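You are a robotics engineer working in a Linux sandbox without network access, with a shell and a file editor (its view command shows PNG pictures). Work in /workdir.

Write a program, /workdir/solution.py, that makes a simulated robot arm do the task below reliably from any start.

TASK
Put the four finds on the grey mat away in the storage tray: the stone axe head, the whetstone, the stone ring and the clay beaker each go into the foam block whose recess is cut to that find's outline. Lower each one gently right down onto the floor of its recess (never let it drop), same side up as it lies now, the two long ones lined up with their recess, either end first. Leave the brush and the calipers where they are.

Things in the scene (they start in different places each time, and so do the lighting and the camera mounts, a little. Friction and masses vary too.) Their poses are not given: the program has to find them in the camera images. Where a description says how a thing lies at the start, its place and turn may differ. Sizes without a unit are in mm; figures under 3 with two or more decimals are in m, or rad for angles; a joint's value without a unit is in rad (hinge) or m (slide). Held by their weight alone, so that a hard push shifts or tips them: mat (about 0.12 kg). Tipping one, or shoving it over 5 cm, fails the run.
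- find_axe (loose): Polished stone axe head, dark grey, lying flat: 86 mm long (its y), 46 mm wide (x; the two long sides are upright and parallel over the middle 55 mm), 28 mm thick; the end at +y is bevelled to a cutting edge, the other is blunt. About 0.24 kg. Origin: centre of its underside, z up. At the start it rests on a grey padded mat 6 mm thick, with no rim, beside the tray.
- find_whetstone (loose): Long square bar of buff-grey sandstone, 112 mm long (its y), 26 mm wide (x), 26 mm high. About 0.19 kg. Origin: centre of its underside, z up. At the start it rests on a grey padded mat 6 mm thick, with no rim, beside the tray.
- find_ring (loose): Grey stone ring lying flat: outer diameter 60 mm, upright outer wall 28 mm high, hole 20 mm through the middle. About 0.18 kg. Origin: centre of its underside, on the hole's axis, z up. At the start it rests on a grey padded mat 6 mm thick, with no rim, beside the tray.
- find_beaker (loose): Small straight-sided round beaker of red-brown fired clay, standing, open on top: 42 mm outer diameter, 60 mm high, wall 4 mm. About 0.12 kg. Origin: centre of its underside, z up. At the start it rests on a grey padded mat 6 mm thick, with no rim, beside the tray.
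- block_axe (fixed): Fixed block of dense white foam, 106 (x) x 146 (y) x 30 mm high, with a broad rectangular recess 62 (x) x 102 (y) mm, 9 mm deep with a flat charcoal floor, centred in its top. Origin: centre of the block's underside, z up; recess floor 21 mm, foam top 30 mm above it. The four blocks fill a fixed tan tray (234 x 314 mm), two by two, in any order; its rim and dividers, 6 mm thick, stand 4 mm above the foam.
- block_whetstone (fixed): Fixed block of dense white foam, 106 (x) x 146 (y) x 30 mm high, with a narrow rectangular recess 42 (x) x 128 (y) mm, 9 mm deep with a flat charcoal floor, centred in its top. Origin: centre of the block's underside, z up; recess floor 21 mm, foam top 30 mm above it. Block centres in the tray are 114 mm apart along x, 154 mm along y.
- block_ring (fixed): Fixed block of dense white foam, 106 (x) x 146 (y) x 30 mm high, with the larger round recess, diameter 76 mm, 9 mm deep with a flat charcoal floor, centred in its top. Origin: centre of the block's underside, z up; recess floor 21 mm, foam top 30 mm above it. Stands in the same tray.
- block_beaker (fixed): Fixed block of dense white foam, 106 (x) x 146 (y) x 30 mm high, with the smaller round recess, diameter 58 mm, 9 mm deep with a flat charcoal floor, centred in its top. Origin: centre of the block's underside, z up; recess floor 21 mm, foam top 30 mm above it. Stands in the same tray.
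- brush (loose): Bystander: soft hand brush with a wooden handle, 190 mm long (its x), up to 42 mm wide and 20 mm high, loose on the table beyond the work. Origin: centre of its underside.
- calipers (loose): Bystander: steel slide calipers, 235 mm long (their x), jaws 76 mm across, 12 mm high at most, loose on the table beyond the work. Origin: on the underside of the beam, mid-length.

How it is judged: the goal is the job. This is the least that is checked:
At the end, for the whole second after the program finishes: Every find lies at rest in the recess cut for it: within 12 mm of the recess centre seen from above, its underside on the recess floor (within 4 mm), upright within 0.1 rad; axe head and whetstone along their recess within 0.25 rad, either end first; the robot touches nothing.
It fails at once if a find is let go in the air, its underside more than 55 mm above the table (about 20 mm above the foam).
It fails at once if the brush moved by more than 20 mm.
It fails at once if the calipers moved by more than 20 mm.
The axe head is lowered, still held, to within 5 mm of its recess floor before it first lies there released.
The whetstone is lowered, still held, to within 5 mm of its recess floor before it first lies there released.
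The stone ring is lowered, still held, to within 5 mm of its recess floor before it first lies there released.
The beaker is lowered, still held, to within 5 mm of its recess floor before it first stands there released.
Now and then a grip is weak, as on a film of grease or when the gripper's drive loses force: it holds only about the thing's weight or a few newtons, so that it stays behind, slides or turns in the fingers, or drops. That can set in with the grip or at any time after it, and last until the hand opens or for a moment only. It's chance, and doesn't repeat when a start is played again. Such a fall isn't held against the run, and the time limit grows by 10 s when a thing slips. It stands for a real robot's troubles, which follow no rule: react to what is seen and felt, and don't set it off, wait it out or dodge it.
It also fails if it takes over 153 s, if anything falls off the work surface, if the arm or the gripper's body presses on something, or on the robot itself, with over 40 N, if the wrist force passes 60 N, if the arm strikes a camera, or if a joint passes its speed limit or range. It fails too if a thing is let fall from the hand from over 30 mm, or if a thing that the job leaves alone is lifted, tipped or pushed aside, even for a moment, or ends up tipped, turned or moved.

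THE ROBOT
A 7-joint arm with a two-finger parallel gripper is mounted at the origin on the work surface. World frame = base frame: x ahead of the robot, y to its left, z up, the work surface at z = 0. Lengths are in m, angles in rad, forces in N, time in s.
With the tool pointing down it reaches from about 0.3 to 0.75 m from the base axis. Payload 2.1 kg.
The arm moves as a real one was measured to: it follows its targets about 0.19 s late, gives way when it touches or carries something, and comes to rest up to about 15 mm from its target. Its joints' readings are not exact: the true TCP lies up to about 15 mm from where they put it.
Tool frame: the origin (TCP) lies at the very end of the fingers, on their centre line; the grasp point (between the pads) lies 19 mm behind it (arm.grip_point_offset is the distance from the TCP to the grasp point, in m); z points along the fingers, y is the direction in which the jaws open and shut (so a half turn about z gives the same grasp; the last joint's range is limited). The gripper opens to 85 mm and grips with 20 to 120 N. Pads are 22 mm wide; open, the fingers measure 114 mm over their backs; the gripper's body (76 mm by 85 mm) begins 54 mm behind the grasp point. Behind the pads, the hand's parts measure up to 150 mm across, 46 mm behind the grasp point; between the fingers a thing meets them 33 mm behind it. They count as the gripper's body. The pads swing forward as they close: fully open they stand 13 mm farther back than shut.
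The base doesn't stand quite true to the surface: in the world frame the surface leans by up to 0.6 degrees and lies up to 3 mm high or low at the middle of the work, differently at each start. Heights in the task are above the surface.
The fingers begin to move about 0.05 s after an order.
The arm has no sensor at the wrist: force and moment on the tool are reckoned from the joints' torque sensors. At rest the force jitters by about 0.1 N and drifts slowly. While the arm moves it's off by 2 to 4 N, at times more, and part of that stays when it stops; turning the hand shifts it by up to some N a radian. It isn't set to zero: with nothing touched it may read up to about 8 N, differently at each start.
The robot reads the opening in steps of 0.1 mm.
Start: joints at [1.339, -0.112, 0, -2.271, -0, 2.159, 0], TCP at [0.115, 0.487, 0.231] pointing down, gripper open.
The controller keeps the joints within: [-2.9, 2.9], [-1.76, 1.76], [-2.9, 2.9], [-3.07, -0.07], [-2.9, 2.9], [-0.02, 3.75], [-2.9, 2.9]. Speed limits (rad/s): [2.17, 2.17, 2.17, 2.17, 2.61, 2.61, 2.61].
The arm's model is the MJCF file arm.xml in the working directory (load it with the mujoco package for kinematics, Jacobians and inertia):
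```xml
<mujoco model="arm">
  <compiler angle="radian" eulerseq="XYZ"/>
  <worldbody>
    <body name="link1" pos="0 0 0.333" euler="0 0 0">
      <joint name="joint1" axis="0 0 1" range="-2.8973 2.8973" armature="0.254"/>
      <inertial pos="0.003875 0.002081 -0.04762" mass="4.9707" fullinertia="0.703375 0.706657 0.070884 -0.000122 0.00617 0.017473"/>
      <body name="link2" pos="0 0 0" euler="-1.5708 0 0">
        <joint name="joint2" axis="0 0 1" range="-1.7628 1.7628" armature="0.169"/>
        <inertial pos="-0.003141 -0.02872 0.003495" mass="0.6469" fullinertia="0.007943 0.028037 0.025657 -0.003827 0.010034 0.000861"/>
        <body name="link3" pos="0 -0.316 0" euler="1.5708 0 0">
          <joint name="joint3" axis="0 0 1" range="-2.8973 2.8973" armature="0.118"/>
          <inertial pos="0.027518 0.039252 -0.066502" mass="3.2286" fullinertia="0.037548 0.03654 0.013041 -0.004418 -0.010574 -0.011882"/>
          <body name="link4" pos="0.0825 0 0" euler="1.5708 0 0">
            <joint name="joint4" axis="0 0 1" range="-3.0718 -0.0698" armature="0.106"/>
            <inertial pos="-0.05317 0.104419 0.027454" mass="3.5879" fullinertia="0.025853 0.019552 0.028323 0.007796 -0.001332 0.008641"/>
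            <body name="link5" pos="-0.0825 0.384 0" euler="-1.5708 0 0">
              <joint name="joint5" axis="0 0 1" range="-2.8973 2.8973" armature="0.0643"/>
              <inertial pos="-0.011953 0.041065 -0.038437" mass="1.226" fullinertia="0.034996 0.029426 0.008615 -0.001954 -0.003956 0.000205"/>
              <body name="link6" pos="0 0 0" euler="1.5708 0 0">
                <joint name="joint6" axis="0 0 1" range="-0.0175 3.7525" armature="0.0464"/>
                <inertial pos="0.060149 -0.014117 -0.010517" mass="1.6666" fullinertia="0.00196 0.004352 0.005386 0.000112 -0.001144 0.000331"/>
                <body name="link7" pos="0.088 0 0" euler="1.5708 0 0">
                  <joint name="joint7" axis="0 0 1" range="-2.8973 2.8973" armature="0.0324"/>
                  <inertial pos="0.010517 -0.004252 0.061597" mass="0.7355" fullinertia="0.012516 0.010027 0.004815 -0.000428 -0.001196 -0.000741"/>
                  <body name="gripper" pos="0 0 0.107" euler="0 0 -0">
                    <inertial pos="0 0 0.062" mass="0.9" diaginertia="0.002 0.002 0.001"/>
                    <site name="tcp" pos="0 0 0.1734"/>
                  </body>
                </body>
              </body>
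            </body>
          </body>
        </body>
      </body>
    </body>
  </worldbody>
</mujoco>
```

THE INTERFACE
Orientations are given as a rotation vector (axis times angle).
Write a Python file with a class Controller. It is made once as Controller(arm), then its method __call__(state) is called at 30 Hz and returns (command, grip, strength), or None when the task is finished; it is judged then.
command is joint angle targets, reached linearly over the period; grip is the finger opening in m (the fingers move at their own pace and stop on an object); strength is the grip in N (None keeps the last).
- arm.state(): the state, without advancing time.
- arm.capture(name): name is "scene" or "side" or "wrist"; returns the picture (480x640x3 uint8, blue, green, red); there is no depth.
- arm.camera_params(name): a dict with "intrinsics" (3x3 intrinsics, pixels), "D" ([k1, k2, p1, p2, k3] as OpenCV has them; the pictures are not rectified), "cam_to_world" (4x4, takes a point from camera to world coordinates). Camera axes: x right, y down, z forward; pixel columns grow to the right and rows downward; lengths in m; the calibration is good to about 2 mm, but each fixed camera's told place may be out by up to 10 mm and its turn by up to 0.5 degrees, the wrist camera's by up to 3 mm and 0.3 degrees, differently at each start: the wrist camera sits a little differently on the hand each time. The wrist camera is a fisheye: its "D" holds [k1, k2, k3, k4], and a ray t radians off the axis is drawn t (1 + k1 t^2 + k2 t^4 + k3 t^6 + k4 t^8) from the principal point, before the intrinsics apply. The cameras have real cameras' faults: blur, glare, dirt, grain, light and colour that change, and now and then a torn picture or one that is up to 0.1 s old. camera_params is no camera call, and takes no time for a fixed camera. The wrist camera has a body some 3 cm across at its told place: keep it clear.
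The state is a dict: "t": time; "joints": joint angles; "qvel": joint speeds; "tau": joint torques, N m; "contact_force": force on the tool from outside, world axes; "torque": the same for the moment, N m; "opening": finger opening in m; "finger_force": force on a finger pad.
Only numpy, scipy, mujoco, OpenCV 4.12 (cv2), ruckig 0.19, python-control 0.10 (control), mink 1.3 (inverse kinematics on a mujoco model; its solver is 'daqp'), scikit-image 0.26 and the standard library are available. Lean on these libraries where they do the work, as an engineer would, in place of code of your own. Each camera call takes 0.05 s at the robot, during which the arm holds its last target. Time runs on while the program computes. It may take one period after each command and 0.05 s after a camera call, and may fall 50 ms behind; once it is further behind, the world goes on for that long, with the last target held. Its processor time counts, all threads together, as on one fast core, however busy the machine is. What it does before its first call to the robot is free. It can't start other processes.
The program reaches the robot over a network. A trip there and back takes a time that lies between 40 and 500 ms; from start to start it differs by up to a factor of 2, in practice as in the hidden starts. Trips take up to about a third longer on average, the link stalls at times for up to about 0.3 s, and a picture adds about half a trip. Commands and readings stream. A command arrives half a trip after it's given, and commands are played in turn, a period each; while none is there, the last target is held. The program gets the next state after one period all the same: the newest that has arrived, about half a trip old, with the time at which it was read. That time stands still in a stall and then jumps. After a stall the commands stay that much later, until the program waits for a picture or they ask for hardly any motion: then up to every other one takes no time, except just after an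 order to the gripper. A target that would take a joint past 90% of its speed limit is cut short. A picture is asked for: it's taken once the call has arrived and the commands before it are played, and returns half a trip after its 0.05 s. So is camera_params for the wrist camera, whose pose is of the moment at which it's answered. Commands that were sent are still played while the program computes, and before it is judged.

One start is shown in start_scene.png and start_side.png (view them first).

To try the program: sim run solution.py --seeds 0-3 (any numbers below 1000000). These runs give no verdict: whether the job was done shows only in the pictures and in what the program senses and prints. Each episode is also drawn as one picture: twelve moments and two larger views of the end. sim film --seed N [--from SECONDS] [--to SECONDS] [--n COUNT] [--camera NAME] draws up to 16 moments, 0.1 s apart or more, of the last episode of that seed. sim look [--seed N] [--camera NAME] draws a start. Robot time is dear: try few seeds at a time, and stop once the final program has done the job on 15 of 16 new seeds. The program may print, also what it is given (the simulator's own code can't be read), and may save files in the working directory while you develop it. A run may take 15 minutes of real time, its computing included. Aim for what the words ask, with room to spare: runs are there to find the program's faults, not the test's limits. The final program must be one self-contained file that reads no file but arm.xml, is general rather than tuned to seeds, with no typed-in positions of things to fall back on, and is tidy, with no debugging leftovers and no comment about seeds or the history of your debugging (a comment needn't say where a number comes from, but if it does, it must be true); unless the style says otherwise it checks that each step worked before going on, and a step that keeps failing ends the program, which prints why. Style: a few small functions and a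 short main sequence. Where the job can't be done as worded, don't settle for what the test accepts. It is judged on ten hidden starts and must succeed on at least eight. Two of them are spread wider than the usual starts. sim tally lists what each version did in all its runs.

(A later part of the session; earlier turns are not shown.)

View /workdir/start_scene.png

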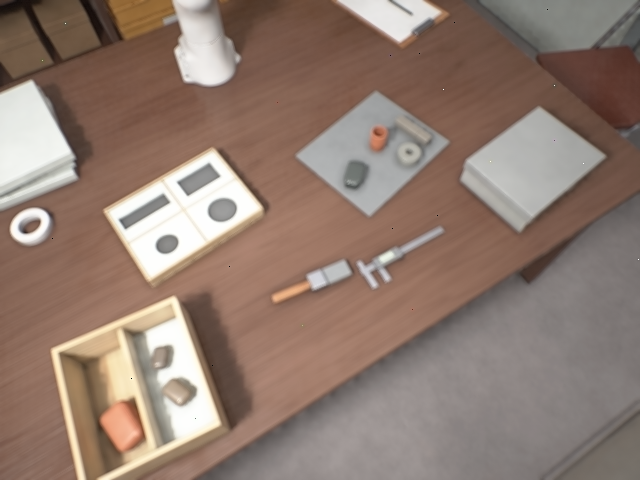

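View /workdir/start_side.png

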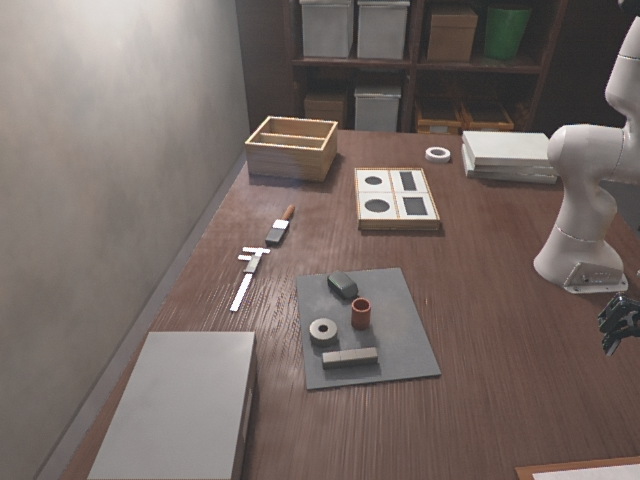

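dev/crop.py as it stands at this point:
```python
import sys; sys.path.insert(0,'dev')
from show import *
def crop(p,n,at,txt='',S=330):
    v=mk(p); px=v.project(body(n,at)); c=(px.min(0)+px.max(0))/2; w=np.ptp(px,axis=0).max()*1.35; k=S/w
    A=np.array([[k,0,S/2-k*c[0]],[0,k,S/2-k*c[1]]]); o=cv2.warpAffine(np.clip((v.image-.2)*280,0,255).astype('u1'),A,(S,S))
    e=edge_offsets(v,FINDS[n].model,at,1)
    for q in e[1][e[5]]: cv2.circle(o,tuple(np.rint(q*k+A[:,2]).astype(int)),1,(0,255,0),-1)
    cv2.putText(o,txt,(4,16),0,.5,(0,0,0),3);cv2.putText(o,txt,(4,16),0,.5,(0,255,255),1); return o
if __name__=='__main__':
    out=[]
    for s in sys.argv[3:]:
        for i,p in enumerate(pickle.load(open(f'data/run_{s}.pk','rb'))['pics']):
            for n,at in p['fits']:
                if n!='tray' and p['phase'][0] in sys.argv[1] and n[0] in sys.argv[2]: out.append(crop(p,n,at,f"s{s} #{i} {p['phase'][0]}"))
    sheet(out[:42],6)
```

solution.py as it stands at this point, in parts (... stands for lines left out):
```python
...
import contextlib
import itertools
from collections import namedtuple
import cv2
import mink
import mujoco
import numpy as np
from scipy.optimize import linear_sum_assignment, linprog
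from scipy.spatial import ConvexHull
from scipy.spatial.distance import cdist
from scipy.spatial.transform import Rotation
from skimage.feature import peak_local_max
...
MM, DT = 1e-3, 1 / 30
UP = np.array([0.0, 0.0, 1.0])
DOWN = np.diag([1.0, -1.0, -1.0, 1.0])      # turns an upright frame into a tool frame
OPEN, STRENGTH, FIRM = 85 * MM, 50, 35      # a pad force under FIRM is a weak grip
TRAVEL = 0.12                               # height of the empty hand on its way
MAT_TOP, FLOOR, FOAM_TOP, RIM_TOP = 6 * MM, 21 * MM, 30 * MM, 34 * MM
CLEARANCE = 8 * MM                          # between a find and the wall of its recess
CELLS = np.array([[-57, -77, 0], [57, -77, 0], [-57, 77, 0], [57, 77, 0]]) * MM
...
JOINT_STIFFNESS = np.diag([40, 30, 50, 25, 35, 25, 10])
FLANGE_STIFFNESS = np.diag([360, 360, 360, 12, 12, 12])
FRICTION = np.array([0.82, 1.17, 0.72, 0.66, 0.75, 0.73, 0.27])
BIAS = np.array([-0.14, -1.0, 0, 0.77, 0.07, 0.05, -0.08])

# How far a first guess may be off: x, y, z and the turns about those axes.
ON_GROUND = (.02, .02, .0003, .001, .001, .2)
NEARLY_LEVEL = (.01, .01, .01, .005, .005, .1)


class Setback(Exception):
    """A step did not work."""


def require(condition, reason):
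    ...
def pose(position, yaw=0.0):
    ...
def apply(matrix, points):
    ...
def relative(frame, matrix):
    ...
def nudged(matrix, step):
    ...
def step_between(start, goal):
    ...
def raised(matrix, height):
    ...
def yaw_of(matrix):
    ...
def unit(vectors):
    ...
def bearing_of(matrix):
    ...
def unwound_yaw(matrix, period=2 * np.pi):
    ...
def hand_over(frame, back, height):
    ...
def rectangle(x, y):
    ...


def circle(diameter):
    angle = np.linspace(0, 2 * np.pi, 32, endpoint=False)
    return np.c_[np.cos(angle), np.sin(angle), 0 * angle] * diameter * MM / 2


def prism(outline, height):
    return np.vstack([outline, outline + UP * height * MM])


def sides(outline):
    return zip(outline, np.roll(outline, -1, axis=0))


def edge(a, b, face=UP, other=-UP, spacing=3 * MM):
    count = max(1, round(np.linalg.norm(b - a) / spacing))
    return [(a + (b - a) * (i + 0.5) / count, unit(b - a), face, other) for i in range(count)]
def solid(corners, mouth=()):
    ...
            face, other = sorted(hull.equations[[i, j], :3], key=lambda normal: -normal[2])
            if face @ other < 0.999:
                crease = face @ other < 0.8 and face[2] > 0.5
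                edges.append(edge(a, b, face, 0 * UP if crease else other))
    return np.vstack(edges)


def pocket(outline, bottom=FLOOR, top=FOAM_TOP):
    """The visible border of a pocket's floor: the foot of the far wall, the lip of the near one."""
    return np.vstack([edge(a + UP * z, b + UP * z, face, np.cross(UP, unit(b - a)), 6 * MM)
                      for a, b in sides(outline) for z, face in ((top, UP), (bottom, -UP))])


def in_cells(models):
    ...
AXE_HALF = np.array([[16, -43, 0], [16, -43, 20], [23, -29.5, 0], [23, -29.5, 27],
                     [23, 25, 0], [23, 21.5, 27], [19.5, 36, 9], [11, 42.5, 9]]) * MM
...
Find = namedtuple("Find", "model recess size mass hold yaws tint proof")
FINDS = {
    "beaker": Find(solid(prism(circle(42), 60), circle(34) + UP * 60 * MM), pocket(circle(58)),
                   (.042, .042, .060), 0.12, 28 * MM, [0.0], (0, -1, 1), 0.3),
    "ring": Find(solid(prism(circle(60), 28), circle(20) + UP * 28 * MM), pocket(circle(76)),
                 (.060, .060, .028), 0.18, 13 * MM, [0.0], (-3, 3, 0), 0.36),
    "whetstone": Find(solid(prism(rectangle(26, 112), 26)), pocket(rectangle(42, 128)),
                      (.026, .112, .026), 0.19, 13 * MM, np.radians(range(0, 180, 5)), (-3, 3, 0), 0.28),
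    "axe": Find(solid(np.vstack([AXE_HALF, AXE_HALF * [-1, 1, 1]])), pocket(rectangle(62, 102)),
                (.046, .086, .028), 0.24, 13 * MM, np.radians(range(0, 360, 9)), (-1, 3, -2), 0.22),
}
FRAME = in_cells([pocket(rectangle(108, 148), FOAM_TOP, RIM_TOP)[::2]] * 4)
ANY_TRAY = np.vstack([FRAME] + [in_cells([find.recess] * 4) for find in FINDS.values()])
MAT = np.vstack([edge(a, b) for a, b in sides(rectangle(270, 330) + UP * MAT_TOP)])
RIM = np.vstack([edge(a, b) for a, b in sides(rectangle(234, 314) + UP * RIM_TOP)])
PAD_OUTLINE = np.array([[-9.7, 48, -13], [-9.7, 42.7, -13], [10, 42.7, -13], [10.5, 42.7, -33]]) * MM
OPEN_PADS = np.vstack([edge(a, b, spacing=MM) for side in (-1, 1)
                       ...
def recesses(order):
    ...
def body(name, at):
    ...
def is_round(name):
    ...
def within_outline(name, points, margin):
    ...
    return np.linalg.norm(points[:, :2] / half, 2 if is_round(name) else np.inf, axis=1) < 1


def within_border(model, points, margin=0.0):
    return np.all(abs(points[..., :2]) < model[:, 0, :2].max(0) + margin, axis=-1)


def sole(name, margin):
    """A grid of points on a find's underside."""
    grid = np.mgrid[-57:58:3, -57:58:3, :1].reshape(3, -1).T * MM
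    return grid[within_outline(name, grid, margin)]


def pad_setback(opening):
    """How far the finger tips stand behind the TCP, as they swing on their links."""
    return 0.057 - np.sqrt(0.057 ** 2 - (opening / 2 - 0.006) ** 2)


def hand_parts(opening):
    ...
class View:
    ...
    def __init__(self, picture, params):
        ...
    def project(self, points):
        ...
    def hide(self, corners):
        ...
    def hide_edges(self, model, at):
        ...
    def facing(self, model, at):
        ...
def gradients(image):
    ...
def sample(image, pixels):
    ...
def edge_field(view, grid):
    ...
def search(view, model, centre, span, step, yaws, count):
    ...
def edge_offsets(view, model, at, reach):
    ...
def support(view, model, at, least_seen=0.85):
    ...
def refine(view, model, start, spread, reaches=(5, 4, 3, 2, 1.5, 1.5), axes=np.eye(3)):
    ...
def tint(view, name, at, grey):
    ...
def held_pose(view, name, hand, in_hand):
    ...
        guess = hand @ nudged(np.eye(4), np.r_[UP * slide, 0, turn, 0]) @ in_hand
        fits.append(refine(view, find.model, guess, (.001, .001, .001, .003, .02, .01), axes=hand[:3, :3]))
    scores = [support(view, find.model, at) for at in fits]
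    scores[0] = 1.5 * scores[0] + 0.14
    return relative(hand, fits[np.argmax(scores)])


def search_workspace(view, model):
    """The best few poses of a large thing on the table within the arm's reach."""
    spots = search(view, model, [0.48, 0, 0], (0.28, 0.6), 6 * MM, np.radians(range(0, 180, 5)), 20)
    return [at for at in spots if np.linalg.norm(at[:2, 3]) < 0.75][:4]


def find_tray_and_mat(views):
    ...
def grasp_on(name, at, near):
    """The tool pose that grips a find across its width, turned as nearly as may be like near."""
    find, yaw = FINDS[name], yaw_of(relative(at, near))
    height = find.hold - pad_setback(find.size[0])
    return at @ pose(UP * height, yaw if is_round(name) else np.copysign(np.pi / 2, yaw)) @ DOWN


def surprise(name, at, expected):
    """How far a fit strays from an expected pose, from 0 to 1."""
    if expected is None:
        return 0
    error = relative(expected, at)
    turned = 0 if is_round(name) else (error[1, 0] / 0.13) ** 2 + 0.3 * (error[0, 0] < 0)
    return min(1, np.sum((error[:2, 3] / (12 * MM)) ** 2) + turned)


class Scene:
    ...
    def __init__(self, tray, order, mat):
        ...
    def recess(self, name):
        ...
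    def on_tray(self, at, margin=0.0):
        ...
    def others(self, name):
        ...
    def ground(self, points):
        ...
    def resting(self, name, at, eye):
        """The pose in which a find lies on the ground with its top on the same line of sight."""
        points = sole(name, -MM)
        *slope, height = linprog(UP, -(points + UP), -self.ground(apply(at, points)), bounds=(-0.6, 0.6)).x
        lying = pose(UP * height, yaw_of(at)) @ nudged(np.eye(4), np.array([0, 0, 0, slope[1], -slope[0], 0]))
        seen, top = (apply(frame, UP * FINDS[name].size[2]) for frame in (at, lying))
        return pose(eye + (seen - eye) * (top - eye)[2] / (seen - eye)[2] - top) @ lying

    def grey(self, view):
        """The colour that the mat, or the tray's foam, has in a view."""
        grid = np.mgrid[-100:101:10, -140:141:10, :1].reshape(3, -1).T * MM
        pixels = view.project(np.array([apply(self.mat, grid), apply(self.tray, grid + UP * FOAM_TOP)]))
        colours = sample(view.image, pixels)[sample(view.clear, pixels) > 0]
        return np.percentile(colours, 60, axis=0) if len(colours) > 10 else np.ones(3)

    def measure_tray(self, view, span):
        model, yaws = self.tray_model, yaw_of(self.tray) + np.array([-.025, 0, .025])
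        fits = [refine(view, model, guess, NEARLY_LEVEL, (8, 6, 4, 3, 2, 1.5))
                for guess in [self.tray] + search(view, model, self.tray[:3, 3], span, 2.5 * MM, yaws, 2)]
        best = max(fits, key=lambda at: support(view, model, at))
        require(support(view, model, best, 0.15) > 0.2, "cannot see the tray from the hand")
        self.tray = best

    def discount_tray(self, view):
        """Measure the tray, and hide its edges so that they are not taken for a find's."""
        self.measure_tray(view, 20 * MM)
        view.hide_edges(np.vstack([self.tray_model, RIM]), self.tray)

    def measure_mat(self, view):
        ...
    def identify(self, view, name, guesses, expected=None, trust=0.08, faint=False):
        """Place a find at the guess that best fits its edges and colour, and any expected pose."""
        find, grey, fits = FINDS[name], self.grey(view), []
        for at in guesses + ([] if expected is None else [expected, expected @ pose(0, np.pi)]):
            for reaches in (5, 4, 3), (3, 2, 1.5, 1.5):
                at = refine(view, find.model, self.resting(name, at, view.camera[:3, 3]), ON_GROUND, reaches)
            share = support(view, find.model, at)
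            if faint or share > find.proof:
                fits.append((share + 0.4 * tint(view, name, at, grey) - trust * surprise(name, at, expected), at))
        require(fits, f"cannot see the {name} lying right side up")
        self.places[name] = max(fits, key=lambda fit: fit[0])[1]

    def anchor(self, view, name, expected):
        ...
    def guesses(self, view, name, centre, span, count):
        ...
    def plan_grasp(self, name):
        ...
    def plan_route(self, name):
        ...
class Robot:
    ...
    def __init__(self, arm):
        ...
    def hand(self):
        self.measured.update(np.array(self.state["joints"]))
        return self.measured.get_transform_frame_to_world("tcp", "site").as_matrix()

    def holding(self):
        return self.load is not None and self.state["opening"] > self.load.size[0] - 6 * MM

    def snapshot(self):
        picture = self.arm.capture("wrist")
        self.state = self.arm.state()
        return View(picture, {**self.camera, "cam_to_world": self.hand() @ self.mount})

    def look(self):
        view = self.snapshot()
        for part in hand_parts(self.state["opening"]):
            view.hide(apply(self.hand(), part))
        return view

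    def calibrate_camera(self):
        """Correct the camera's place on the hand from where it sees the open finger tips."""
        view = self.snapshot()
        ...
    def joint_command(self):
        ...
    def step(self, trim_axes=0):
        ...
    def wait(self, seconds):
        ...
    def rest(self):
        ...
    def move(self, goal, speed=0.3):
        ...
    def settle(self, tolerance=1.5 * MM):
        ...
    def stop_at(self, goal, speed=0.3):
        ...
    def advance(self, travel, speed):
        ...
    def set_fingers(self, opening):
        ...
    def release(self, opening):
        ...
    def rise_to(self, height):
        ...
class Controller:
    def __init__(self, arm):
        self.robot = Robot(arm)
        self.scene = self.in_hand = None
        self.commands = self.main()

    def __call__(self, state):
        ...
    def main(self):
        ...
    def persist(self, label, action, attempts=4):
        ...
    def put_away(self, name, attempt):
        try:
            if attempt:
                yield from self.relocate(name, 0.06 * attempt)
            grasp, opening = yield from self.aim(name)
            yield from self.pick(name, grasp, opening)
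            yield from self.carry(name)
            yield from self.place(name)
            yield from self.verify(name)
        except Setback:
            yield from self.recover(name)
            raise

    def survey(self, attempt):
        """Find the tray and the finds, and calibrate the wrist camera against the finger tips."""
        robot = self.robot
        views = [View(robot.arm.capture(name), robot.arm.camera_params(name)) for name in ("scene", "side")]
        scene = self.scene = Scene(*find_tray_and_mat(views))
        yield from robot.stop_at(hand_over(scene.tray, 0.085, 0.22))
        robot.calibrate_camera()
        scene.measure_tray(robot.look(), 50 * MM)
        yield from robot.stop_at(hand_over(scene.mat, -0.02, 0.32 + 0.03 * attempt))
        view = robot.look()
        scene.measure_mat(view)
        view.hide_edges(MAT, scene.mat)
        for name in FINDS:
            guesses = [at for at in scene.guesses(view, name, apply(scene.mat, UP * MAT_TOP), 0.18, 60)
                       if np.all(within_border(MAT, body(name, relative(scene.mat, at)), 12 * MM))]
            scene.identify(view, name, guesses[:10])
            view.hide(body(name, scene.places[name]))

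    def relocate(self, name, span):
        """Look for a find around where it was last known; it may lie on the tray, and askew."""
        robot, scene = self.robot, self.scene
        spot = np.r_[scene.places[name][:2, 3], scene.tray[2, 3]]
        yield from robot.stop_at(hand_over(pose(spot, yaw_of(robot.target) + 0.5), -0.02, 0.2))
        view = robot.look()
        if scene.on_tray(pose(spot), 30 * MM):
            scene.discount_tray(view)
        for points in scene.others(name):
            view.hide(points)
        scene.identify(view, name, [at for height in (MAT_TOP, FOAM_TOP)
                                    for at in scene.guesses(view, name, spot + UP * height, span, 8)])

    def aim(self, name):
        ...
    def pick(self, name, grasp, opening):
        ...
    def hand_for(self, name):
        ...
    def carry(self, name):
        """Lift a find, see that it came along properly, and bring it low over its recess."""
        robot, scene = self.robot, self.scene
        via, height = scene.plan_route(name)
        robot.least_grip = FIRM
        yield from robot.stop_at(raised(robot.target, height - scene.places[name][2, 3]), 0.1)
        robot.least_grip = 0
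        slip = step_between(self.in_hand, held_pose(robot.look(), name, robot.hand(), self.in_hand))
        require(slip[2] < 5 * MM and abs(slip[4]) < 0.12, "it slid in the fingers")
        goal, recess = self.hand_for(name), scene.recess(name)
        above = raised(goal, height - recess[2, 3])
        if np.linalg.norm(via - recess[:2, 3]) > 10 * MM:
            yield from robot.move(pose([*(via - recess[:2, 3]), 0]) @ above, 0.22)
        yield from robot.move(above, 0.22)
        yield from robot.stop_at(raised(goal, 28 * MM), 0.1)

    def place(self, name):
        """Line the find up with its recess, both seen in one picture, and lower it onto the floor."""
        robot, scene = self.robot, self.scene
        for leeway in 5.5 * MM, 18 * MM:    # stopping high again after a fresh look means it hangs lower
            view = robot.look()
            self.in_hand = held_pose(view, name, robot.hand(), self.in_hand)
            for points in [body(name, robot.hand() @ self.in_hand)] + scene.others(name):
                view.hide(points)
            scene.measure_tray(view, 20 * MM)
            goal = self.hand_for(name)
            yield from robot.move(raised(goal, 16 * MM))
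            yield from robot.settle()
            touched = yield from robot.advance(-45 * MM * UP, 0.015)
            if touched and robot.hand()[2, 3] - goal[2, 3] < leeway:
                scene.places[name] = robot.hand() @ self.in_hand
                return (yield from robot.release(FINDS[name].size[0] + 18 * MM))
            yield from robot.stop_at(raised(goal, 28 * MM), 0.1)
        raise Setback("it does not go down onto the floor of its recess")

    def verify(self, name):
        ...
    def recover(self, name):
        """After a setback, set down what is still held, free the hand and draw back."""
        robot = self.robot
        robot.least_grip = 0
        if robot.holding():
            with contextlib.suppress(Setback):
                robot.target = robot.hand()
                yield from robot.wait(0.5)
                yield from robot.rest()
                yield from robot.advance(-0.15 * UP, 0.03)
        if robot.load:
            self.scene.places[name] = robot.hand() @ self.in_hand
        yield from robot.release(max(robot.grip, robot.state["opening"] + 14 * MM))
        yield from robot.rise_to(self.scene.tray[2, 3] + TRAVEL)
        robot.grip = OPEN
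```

```bash
cd /workdir; python - <<'E'
s=open('solution.py').read()
def rep(a,b):
    global s
    assert a in s,a; s=s.replace(a,b)
def cut(a,b,new):
    global s
    i=s.index(a); j=s.index(b,i) if b else len(s); s=s[:i]+new+s[j:]
cut('def tint','def search_workspace','''def colours(view, at, points):
    return sample(view.image, view.project(apply(at, points[None])))[0]


def top_colour(view, name, at):
    return np.median(colours(view, at, outline(name, -4 * MM) + UP * FINDS[name].size[2]), axis=0)


def tint(view, name, at, grey):
    """How clearly a find's top shows its own colour against a neutral one, from -1 to 1."""
    return np.tanh(20 * (unit(top_colour(view, name, at)) - unit(grey)) @ FINDS[name].tint)


def fill(view, name, at):
    """How well the colour of a find's top reaches its outline on all sides and ends there, up to 1."""
    top, colour = UP * FINDS[name].size[2], top_colour(view, name, at)
    rings = outline(name, -3 * MM) + top, outline(name, 3 * MM) + top, outline(name, 3 * MM)
    inside, *outside = (1 / (1 + np.sum((colours(view, at, r) - colour) ** 2, axis=1) / 0.07 ** 2) for r in rings)
    return np.mean(inside - 0.7 * np.minimum(*outside))


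def held_pose(view, name, hand, in_hand, trust):
    """The pose of a gripped find in the tool frame: as expected, unless another fits better by trust."""
    find = FINDS[name]
    slides = np.arange(0, find.size[2] - find.hold, 4 * MM)
    steps = [(shift * MM, 0, 0) for shift in (0, -5, 5, -10, 10, -15, 15)]
    steps += itertools.product([0], slides, (-.3, -.15, 0, .15, .3))
    fits = [refine(view, find.model, hand @ nudged(np.eye(4), np.array([x, 0, z, 0, turn, 0])) @ in_hand,
                   (.002, .0002, .0005, .003, .003, .02), axes=hand[:3, :3]) for x, z, turn in steps]
    scores = [support(view, find.model, at) + 0.5 * fill(view, name, at) - 0.5 * abs(turn)
              for at, (_, _, turn) in zip(fits, steps)]
    scores[0] += trust
    return relative(hand, fits[np.argmax(scores)])


''')
rep('def sole(name','''def outline(name, margin):
    """Points around a find's footprint, as many on each of its four sides."""
    points = circle(2000)
    points /= np.linalg.norm(points, 2 if is_round(name) else 6, axis=1, keepdims=True)
    return points * (np.array(FINDS[name].size) / 2 + margin)


def sole(name''')
cut('def sole(name','def pad_setback','')
rep("        points = sole(name, -MM)\n","        grid = np.mgrid[-57:58:3, -57:58:3, :1].reshape(3, -1).T * MM\n        points = grid[within_outline(name, grid, -MM)]\n")
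rep("def prism(outline, height):\n    return np.vstack([outline, outline + UP","def prism(polygon, height):\n    return np.vstack([polygon, polygon + UP")
rep("def sides(outline):\n    return zip(outline, np.roll(outline,","def sides(polygon):\n    return zip(polygon, np.roll(polygon,")
rep("def pocket(outline,","def pocket(polygon,"); rep("sides(outline)","sides(polygon)")
cut("            share = support(view, find.model, at)\n","        require(fits,",'''            share, stray = support(view, find.model, at), 0
            if expected is not None:
                share -= 1.5 * np.linalg.norm((at - expected)[:2, 3])
                stray = surprise(name, relative(expected, at))
            if share > find.proof or (faint and stray < 0.6):
                looks = 0.5 * fill(view, name, at) + 0.15 * tint(view, name, at, grey)
                fits.append((share + looks - trust * stray, at))
''')
cut('def surprise','    turned =','''def surprise(name, error):
    """How much an error in a find's expected pose counts, from 0 to 1."""
''')
rep("spot + UP * height, span, 8)])","spot + UP * height, span, 8)], scene.places[name])")
cut("        scene.identify(view, name, [at for height","    def aim",'''        guesses = [at for z in (MAT_TOP, FOAM_TOP) for span in (0.04, 0.11)
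                   for at in scene.guesses(view, name, spot + UP * z, span, 5)]
        scene.identify(view, name, guesses, scene.places[name])

''')
rep("def relocate(self, name, span):","def relocate(self, name):")
rep("            if attempt:\n                yield from self.relocate(name, 0.06 * attempt)","            if attempt and self.lost:\n                yield from self.relocate(name)")
rep("self.scene = self.in_hand = None\n","self.scene = self.in_hand = self.lost = None\n")
rep("        yield from robot.release(max(","        self.lost = robot.state[\"finger_force\"] < 2\n        yield from robot.release(max(")
rep("robot.hand(), self.in_hand))","robot.hand(), self.in_hand, 0.2))")
rep('require(slip[2] < 5 * MM and abs(slip[4]) < 0.12, "it slid in the fingers")','require(np.linalg.norm(slip[:3]) < 6 * MM and abs(slip[4]) < 0.1, "it does not sit right in the fingers")')
cut("        for leeway in","            for points in [body",'''        # Should it stop high, look again with an open mind; stopping high once more means it hangs lower.
        for trust, leeway in (0.25, 5.5 * MM), (0.08, 18 * MM):
            view = robot.look()
            self.in_hand = held_pose(view, name, robot.hand(), self.in_hand, trust)
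''')
cut('    def snapshot','    def look','''    def snapshot(self):
        """A wrist picture; in dim light, the mean of several."""
        pictures = [self.arm.capture("wrist")]
        while len(pictures) < 5 and sum(np.percentile(p[::4, ::4], 97) for p in pictures) < 45:
            pictures.append(self.arm.capture("wrist"))
        self.state = self.arm.state()
        return View(np.mean(pictures, axis=0), {**self.camera, "cam_to_world": self.hand() @ self.mount})

''')
cut('    def measure_tray','    def discount_tray','''    def measure_tray(self, view, span=12 * MM, spread=SEEN_BEFORE):
        model, yaws = self.tray_model, yaw_of(self.tray) + np.array([-.5, 0, .5]) * spread[5]
        fits = [refine(view, model, guess, spread, (8, 6, 4, 3, 2, 1.5))
                for guess in [self.tray] + search(view, model, self.tray[:3, 3], span, 2.5 * MM, yaws, 3)]
        best = max(fits, key=lambda at: support(view, model, at))
        require(support(view, model, best, 0.15) > 0.15, "cannot see the tray from the hand")
        self.tray = best

''')
rep("measure_tray(view, 20 * MM)","measure_tray(view)"); rep("measure_tray(robot.look(), 50 * MM)","measure_tray(robot.look(), 50 * MM, SEEN_FROM_AFAR)")
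rep("NEARLY_LEVEL = (.01, .01, .01, .005, .005, .1)","SEEN_FROM_AFAR = (.01, .01, .01, .005, .005, .06)\nSEEN_BEFORE = (.005, .005, .002, .003, .003, .008)"); rep("NEARLY_LEVEL","SEEN_FROM_AFAR")
open('solution.py','w').write(s)
s=open('dev/hook.py').read(); rep("hand,ih)","hand,ih,*a)"); open('dev/hook.py','w').write(s)
E
cat > dev/ev2.py <<'E'
import sys,glob,time; sys.path.insert(0,'dev')
from crop import *
import solution as S
from multiprocessing import Pool
np.set_printoptions(precision=1,suppress=True,linewidth=200)
rec=[]; o=S.tint
def t(v,n,at,g): x=o(v,n,at,g); rec.append((support(v,FINDS[n].model,at),fill(v,n,at),x,at)); return x
S.tint=t
tot=lambda r:r[0]+.5*r[1]+.15*r[2]
def one(f):
    P=pickle.load(open(f,'rb'))['pics']; tag=f.split('/')[-1][:-3]; L=[]; out=[]
    for i,p in enumerate(P):
        ph,n=p['phase']
        if p['mat'] is None or (ph=='survey' and i%5!=4): continue
        sc=Scene(p['tray'],p['order'],p['mat']); sc.places=dict(p['places']); v=mk(p); old=dict(p['fits'])
        def run(n,*a):
            rec.clear()
            try: sc.identify(v,n,*a)
            except Setback: L.append(f'{tag} {i} {ph} {n} UNSEEN'); return
            at=sc.places[n]; me=[r for r in rec if r[3] is at][0]; d=np.linalg.norm((at-old[n])[:2,3])*1e3 if n in old else 99
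            mar=tot(me)-max([tot(r) for r in rec if np.linalg.norm((r[3]-at)[:2,3])>(.02 if ph=='survey' else .006)],default=0)
            if d>4 or mar<.06 or me[0]<FINDS[n].proof+.05: L.append(f'{tag} {i} {ph} {n} moved {d:.1f} margin {mar:.2f} sup {me[0]:.2f} fill {me[1]:.2f} tint {me[2]:.2f}'); out.append(crop(p,n,at,f'{tag} {i} {ph}'))
        if ph=='survey':
            sc.measure_mat(v); v.hide_edges(MAT,sc.mat)
            for n in FINDS:
                run(n,[a for a in sc.guesses(v,n,apply(sc.mat,UP*MAT_TOP),.18,60) if np.all(within_border(MAT,body(n,relative(sc.mat,a)),.012))][:10])
                if n in sc.places: v.hide(body(n,sc.places[n]))
            continue
        e=sc.places[n]
        if ph in('carry','place'):
            for tr in (.2,.08):
                ih=held_pose(v,n,p['hand'],p['in_hand'],tr); d=step_between(p['in_hand'],ih)*1e3
                if abs(d[:3]).max()>4.5 or abs(d[4])>50: L.append(f'{tag} {i} {ph} {n} held trust {tr} {d}'); out.append(crop(p,n,p['hand']@ih,f'{tag} {i} {ph} {tr}')); break
            if ph=='place':
                for b in [body(n,p['hand']@p['in_hand'])]+sc.others(n): v.hide(b)
                sc.measure_tray(v); a=sc.recess(n); sc.tray=old['tray']; d=(a-sc.recess(n))[:3,3]*1e3
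                if abs(d).max()>2: L.append(f'{tag} {i} tray moved {d}')
        elif ph=='verify': sc.discount_tray(v); run(n,sc.guesses(v,n,sc.recess(n)[:3,3],.02,3),e,.18,v.dim and n!='beaker')
        elif ph=='aim':
            if sc.on_tray(e): sc.discount_tray(v)
            run(n,sc.guesses(v,n,e[:3,3],.02,8),e)
        else:
            spot=np.r_[e[:2,3],sc.tray[2,3]]
            if sc.on_tray(pose(spot),.03): sc.discount_tray(v)
            for b in sc.others(n): v.hide(b)
            run(n,[a for z in (MAT_TOP,FOAM_TOP) for sp in (.04,.11) for a in sc.guesses(v,n,spot+UP*z,sp,5)],e)
    return L,out
R=Pool(4).map(one,sys.argv[1:],1)
print('\n'.join(l for L,_ in R for l in L)); sheet([o for _,O in R for o in O][:42],6)
E
time OMP_NUM_THREADS=1 python dev/ev2.py data/old/[b-e]*.pk
```

View /workdir/pics/m.png

```text
b2 11 place whetstone held trust 0.2 [-14.    0.1   0.1   0.4   1.    5.1]
b3 14 carry whetstone held trust 0.08 [ 1.1  0.2 12.1  1.3  0.2 -4.9]
b3 15 place whetstone held trust 0.08 [-10.    0.   -0.1   0.1   0.8   2.1]
b5 7 tray moved [-0.2  0.7  2.4]
b5 9 aim axe moved 12.2 margin 0.77 sup 0.32 fill 0.70 tint 0.62
b5 13 place axe held trust 0.2 [-12.4   0.    0.    0.1   0.   -1.5]
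b5 14 verify axe UNSEEN
b5 21 place whetstone held trust 0.2 [-10.4   0.1   0.1   0.8   0.9  -6.6]
c1 10 tray moved [ 0.3 -0.8  2.3]
c1 14 place whetstone held trust 0.08 [-15.3  -0.    0.1  -0.2   0.6  -0.1]
c1 16 aim axe moved 0.0 margin 0.04 sup 0.33 fill 0.19 tint 0.80
c1 17 carry axe held trust 0.08 [ 4.4 -0.  12.1 -0.1 -0.4  0.6]
c1 18 relocate axe moved 0.0 margin 0.05 sup 0.38 fill 0.13 tint 1.00
c1 19 aim axe moved 0.0 margin 0.01 sup 0.31 fill 0.09 tint 1.00
c1 25 place ring held trust 0.08 [-12.   -0.   -0.   -0.1  -0.1   1.6]
c1 26 verify ring moved 1.6 margin 0.44 sup 0.21 fill 0.23 tint 0.78
c11 4 survey whetstone moved 157.8 margin 0.22 sup 0.57 fill 0.57 tint 0.91
c11 4 survey axe moved 99.0 margin 0.36 sup 0.41 fill 0.60 tint 0.59
c11 9 survey whetstone moved 156.7 margin 0.20 sup 0.55 fill 0.59 tint 0.91
c11 9 survey axe moved 99.0 margin 0.29 sup 0.50 fill 0.41 tint 0.62
c11 14 survey whetstone moved 157.2 margin 0.25 sup 0.51 fill 0.61 tint 0.89
c11 14 survey axe moved 99.0 margin 0.78 sup 0.49 fill 0.41 tint 0.56
c11 19 survey whetstone moved 156.3 margin 0.94 sup 0.50 fill 0.62 tint 0.90
c11 19 survey axe moved 99.0 margin 0.79 sup 0.49 fill 0.43 tint 0.53
c2 11 place whetstone held trust 0.08 [-14.    0.1   0.2   0.4   1.    4.3]
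c4 10 carry whetstone held trust 0.08 [-0.1 -0.  11.8 -0.1 -0.2 -5.3]
c4 15 verify whetstone moved 13.8 margin 0.23 sup 0.66 fill 0.80 tint 0.84
c4 18 carry whetstone held trust 0.2 [-11.3  -0.2  -0.1  -1.    0.6  11.3]
c4 19 place whetstone held trust 0.08 [-10.    0.   -0.1   0.2   0.8 -10.3]
c4 25 aim axe moved 7.1 margin 0.05 sup 0.34 fill 0.46 tint 0.81
c7 4 survey whetstone moved 99.0 margin 0.84 sup 0.51 fill 0.35 tint 0.98
c7 4 survey axe moved 99.0 margin 0.04 sup 0.43 fill 0.26 tint 0.86
c7 14 aim whetstone moved 0.0 margin 0.06 sup 0.50 fill 0.35 tint 0.84
c7 18 place whetstone held trust 0.08 [-11.6  -0.   -0.1  -0.1   0.5  -4.7]
c7 24 aim axe moved 0.0 margin 0.00 sup 0.48 fill 0.08 tint 0.50
c8 9 aim axe moved 0.0 margin -0.03 sup 0.53 fill 0.24 tint 0.64
c8 11 tray moved [ 0.8  1.4 -3.2]
c8 16 verify whetstone moved 12.6 margin 0.29 sup 0.60 fill 0.71 tint 0.26
c8 18 aim whetstone moved 5.9 margin 0.27 sup 0.57 fill 0.65 tint 0.43
c8 19 carry whetstone held trust 0.2 [-14.6  -0.1  -0.1  -0.6  -0.1  -8. ]
c8 20 place whetstone held trust 0.08 [-8.8 -0.   0.1 -0.1  0.6  7. ]
d10 4 survey axe moved 8.4 margin 0.71 sup 0.37 fill 0.45 tint 0.76
d10 7 relocate beaker UNSEEN
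d10 8 aim beaker UNSEEN
d10 9 relocate beaker UNSEEN
d10 10 aim beaker UNSEEN
d10 11 relocate beaker UNSEEN
d10 12 aim beaker UNSEEN
d10 13 carry beaker held trust 0.08 [-0.1 -0.  28.  -0.7  0.1 -0.2]
d10 14 place beaker held trust 0.08 [-0.  -0.1 28.  -0.8  0.2 -0.3]
d10 14 tray moved [ 1.2  0.1 -3.5]
d10 15 verify beaker UNSEEN
d10 19 aim whetstone moved 0.3 margin 0.01 sup 0.59 fill 0.42 tint 0.24
d10 20 carry whetstone held trust 0.2 [-1.3 -0.  11.9  0.  -0.3 -7.8]
d10 21 place whetstone held trust 0.08 [-1.  -0.1 12.  -0.7  0.1 14.1]
d10 26 aim axe moved 0.1 margin -0.03 sup 0.47 fill 0.29 tint 0.46
d12 11 relocate ring UNSEEN
d12 12 relocate ring UNSEEN
d12 13 relocate ring UNSEEN
d9 14 place whetstone held trust 0.08 [-10.7   0.2  -0.1   0.9   1.1 -10.3]
d9 16 aim axe moved 0.0 margin 0.01 sup 0.39 fill 0.15 tint 0.38
d9 21 place axe held trust 0.08 [-5.2 -0.   0.   0.1  0.2 -7.4]
d9 22 tray moved [ 1.1  0.1 -3.1]
d9 23 verify axe moved 0.3 margin -0.03 sup 0.40 fill 0.34 tint 0.51
e10 4 survey axe moved 7.9 margin 0.70 sup 0.38 fill 0.43 tint 0.68
e10 11 place whetstone held trust 0.2 [ -0.5  -0.1  12.1  -0.3  -0.2 -17.4]
e11 11 aim whetstone moved 10.8 margin 0.03 sup 0.42 fill 0.62 tint 0.80
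e11 12 carry whetstone held trust 0.08 [-7.3  0.   0.1  0.2  0.2 -8.5]
e11 13 place whetstone held trust 0.2 [-11.1   0.   -0.1   0.1   0.7 -11.4]
e11 14 place whetstone held trust 0.2 [-16.3   0.2  -0.1   0.9  -0.   -6.8]
e11 16 relocate whetstone moved 33.3 margin 0.40 sup 0.43 fill 0.60 tint 0.59
e11 17 aim whetstone moved 5.8 margin -0.01 sup 0.36 fill 0.44 tint 0.52
e11 18 relocate whetstone moved 184.5 margin 0.21 sup 0.39 fill 0.60 tint 0.25
e11 19 aim whetstone moved 0.0 margin 0.61 sup 0.33 fill 0.28 tint 0.99
e12 7 place beaker held trust 0.08 [-14.9  -0.   -0.   -0.1  -0.   -0. ]
e12 11 place ring held trust 0.08 [-16.8  -0.1  -0.   -0.1   0.3   0.1]
e12 15 tray moved [-0.9  0.3  2.3]
e12 17 aim axe moved 0.0 margin 0.05 sup 0.50 fill 0.10 tint 0.97
e12 18 relocate axe UNSEEN
e12 20 aim axe moved 0.0 margin 0.44 sup 0.27 fill 0.05 tint 1.00
e12 21 carry axe held trust 0.08 [  -1.9    0.1   11.8   -0.3 -149.9   -6.8]
e12 22 place axe held trust 0.08 [-14.1  -0.1  -0.1  -0.6  -0.   12.6]
e12 23 verify axe moved 23.4 margin 0.43 sup 0.24 fill 0.08 tint 1.00
e12 24 relocate axe moved 18.4 margin 0.01 sup 0.28 fill 0.30 tint 1.00
e12 25 aim axe moved 0.0 margin 0.44 sup 0.26 fill 0.10 tint 0.87
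e14 11 place whetstone held trust 0.2 [ -9.8   0.1  -0.1   0.6   0.3 -11.9]
e14 14 relocate axe moved 3.8 margin -0.02 sup 0.34 fill 0.17 tint 0.77
e15 10 carry whetstone held trust 0.08 [ 0.7  0.1 11.9  0.5 -0.6  3.5]
e17 11 place whetstone held trust 0.2 [-10.   -0.   -0.   -0.2   0.5  44.1]

real	0m54.030s
user	3m20.025s
sys	0m2.424s
```

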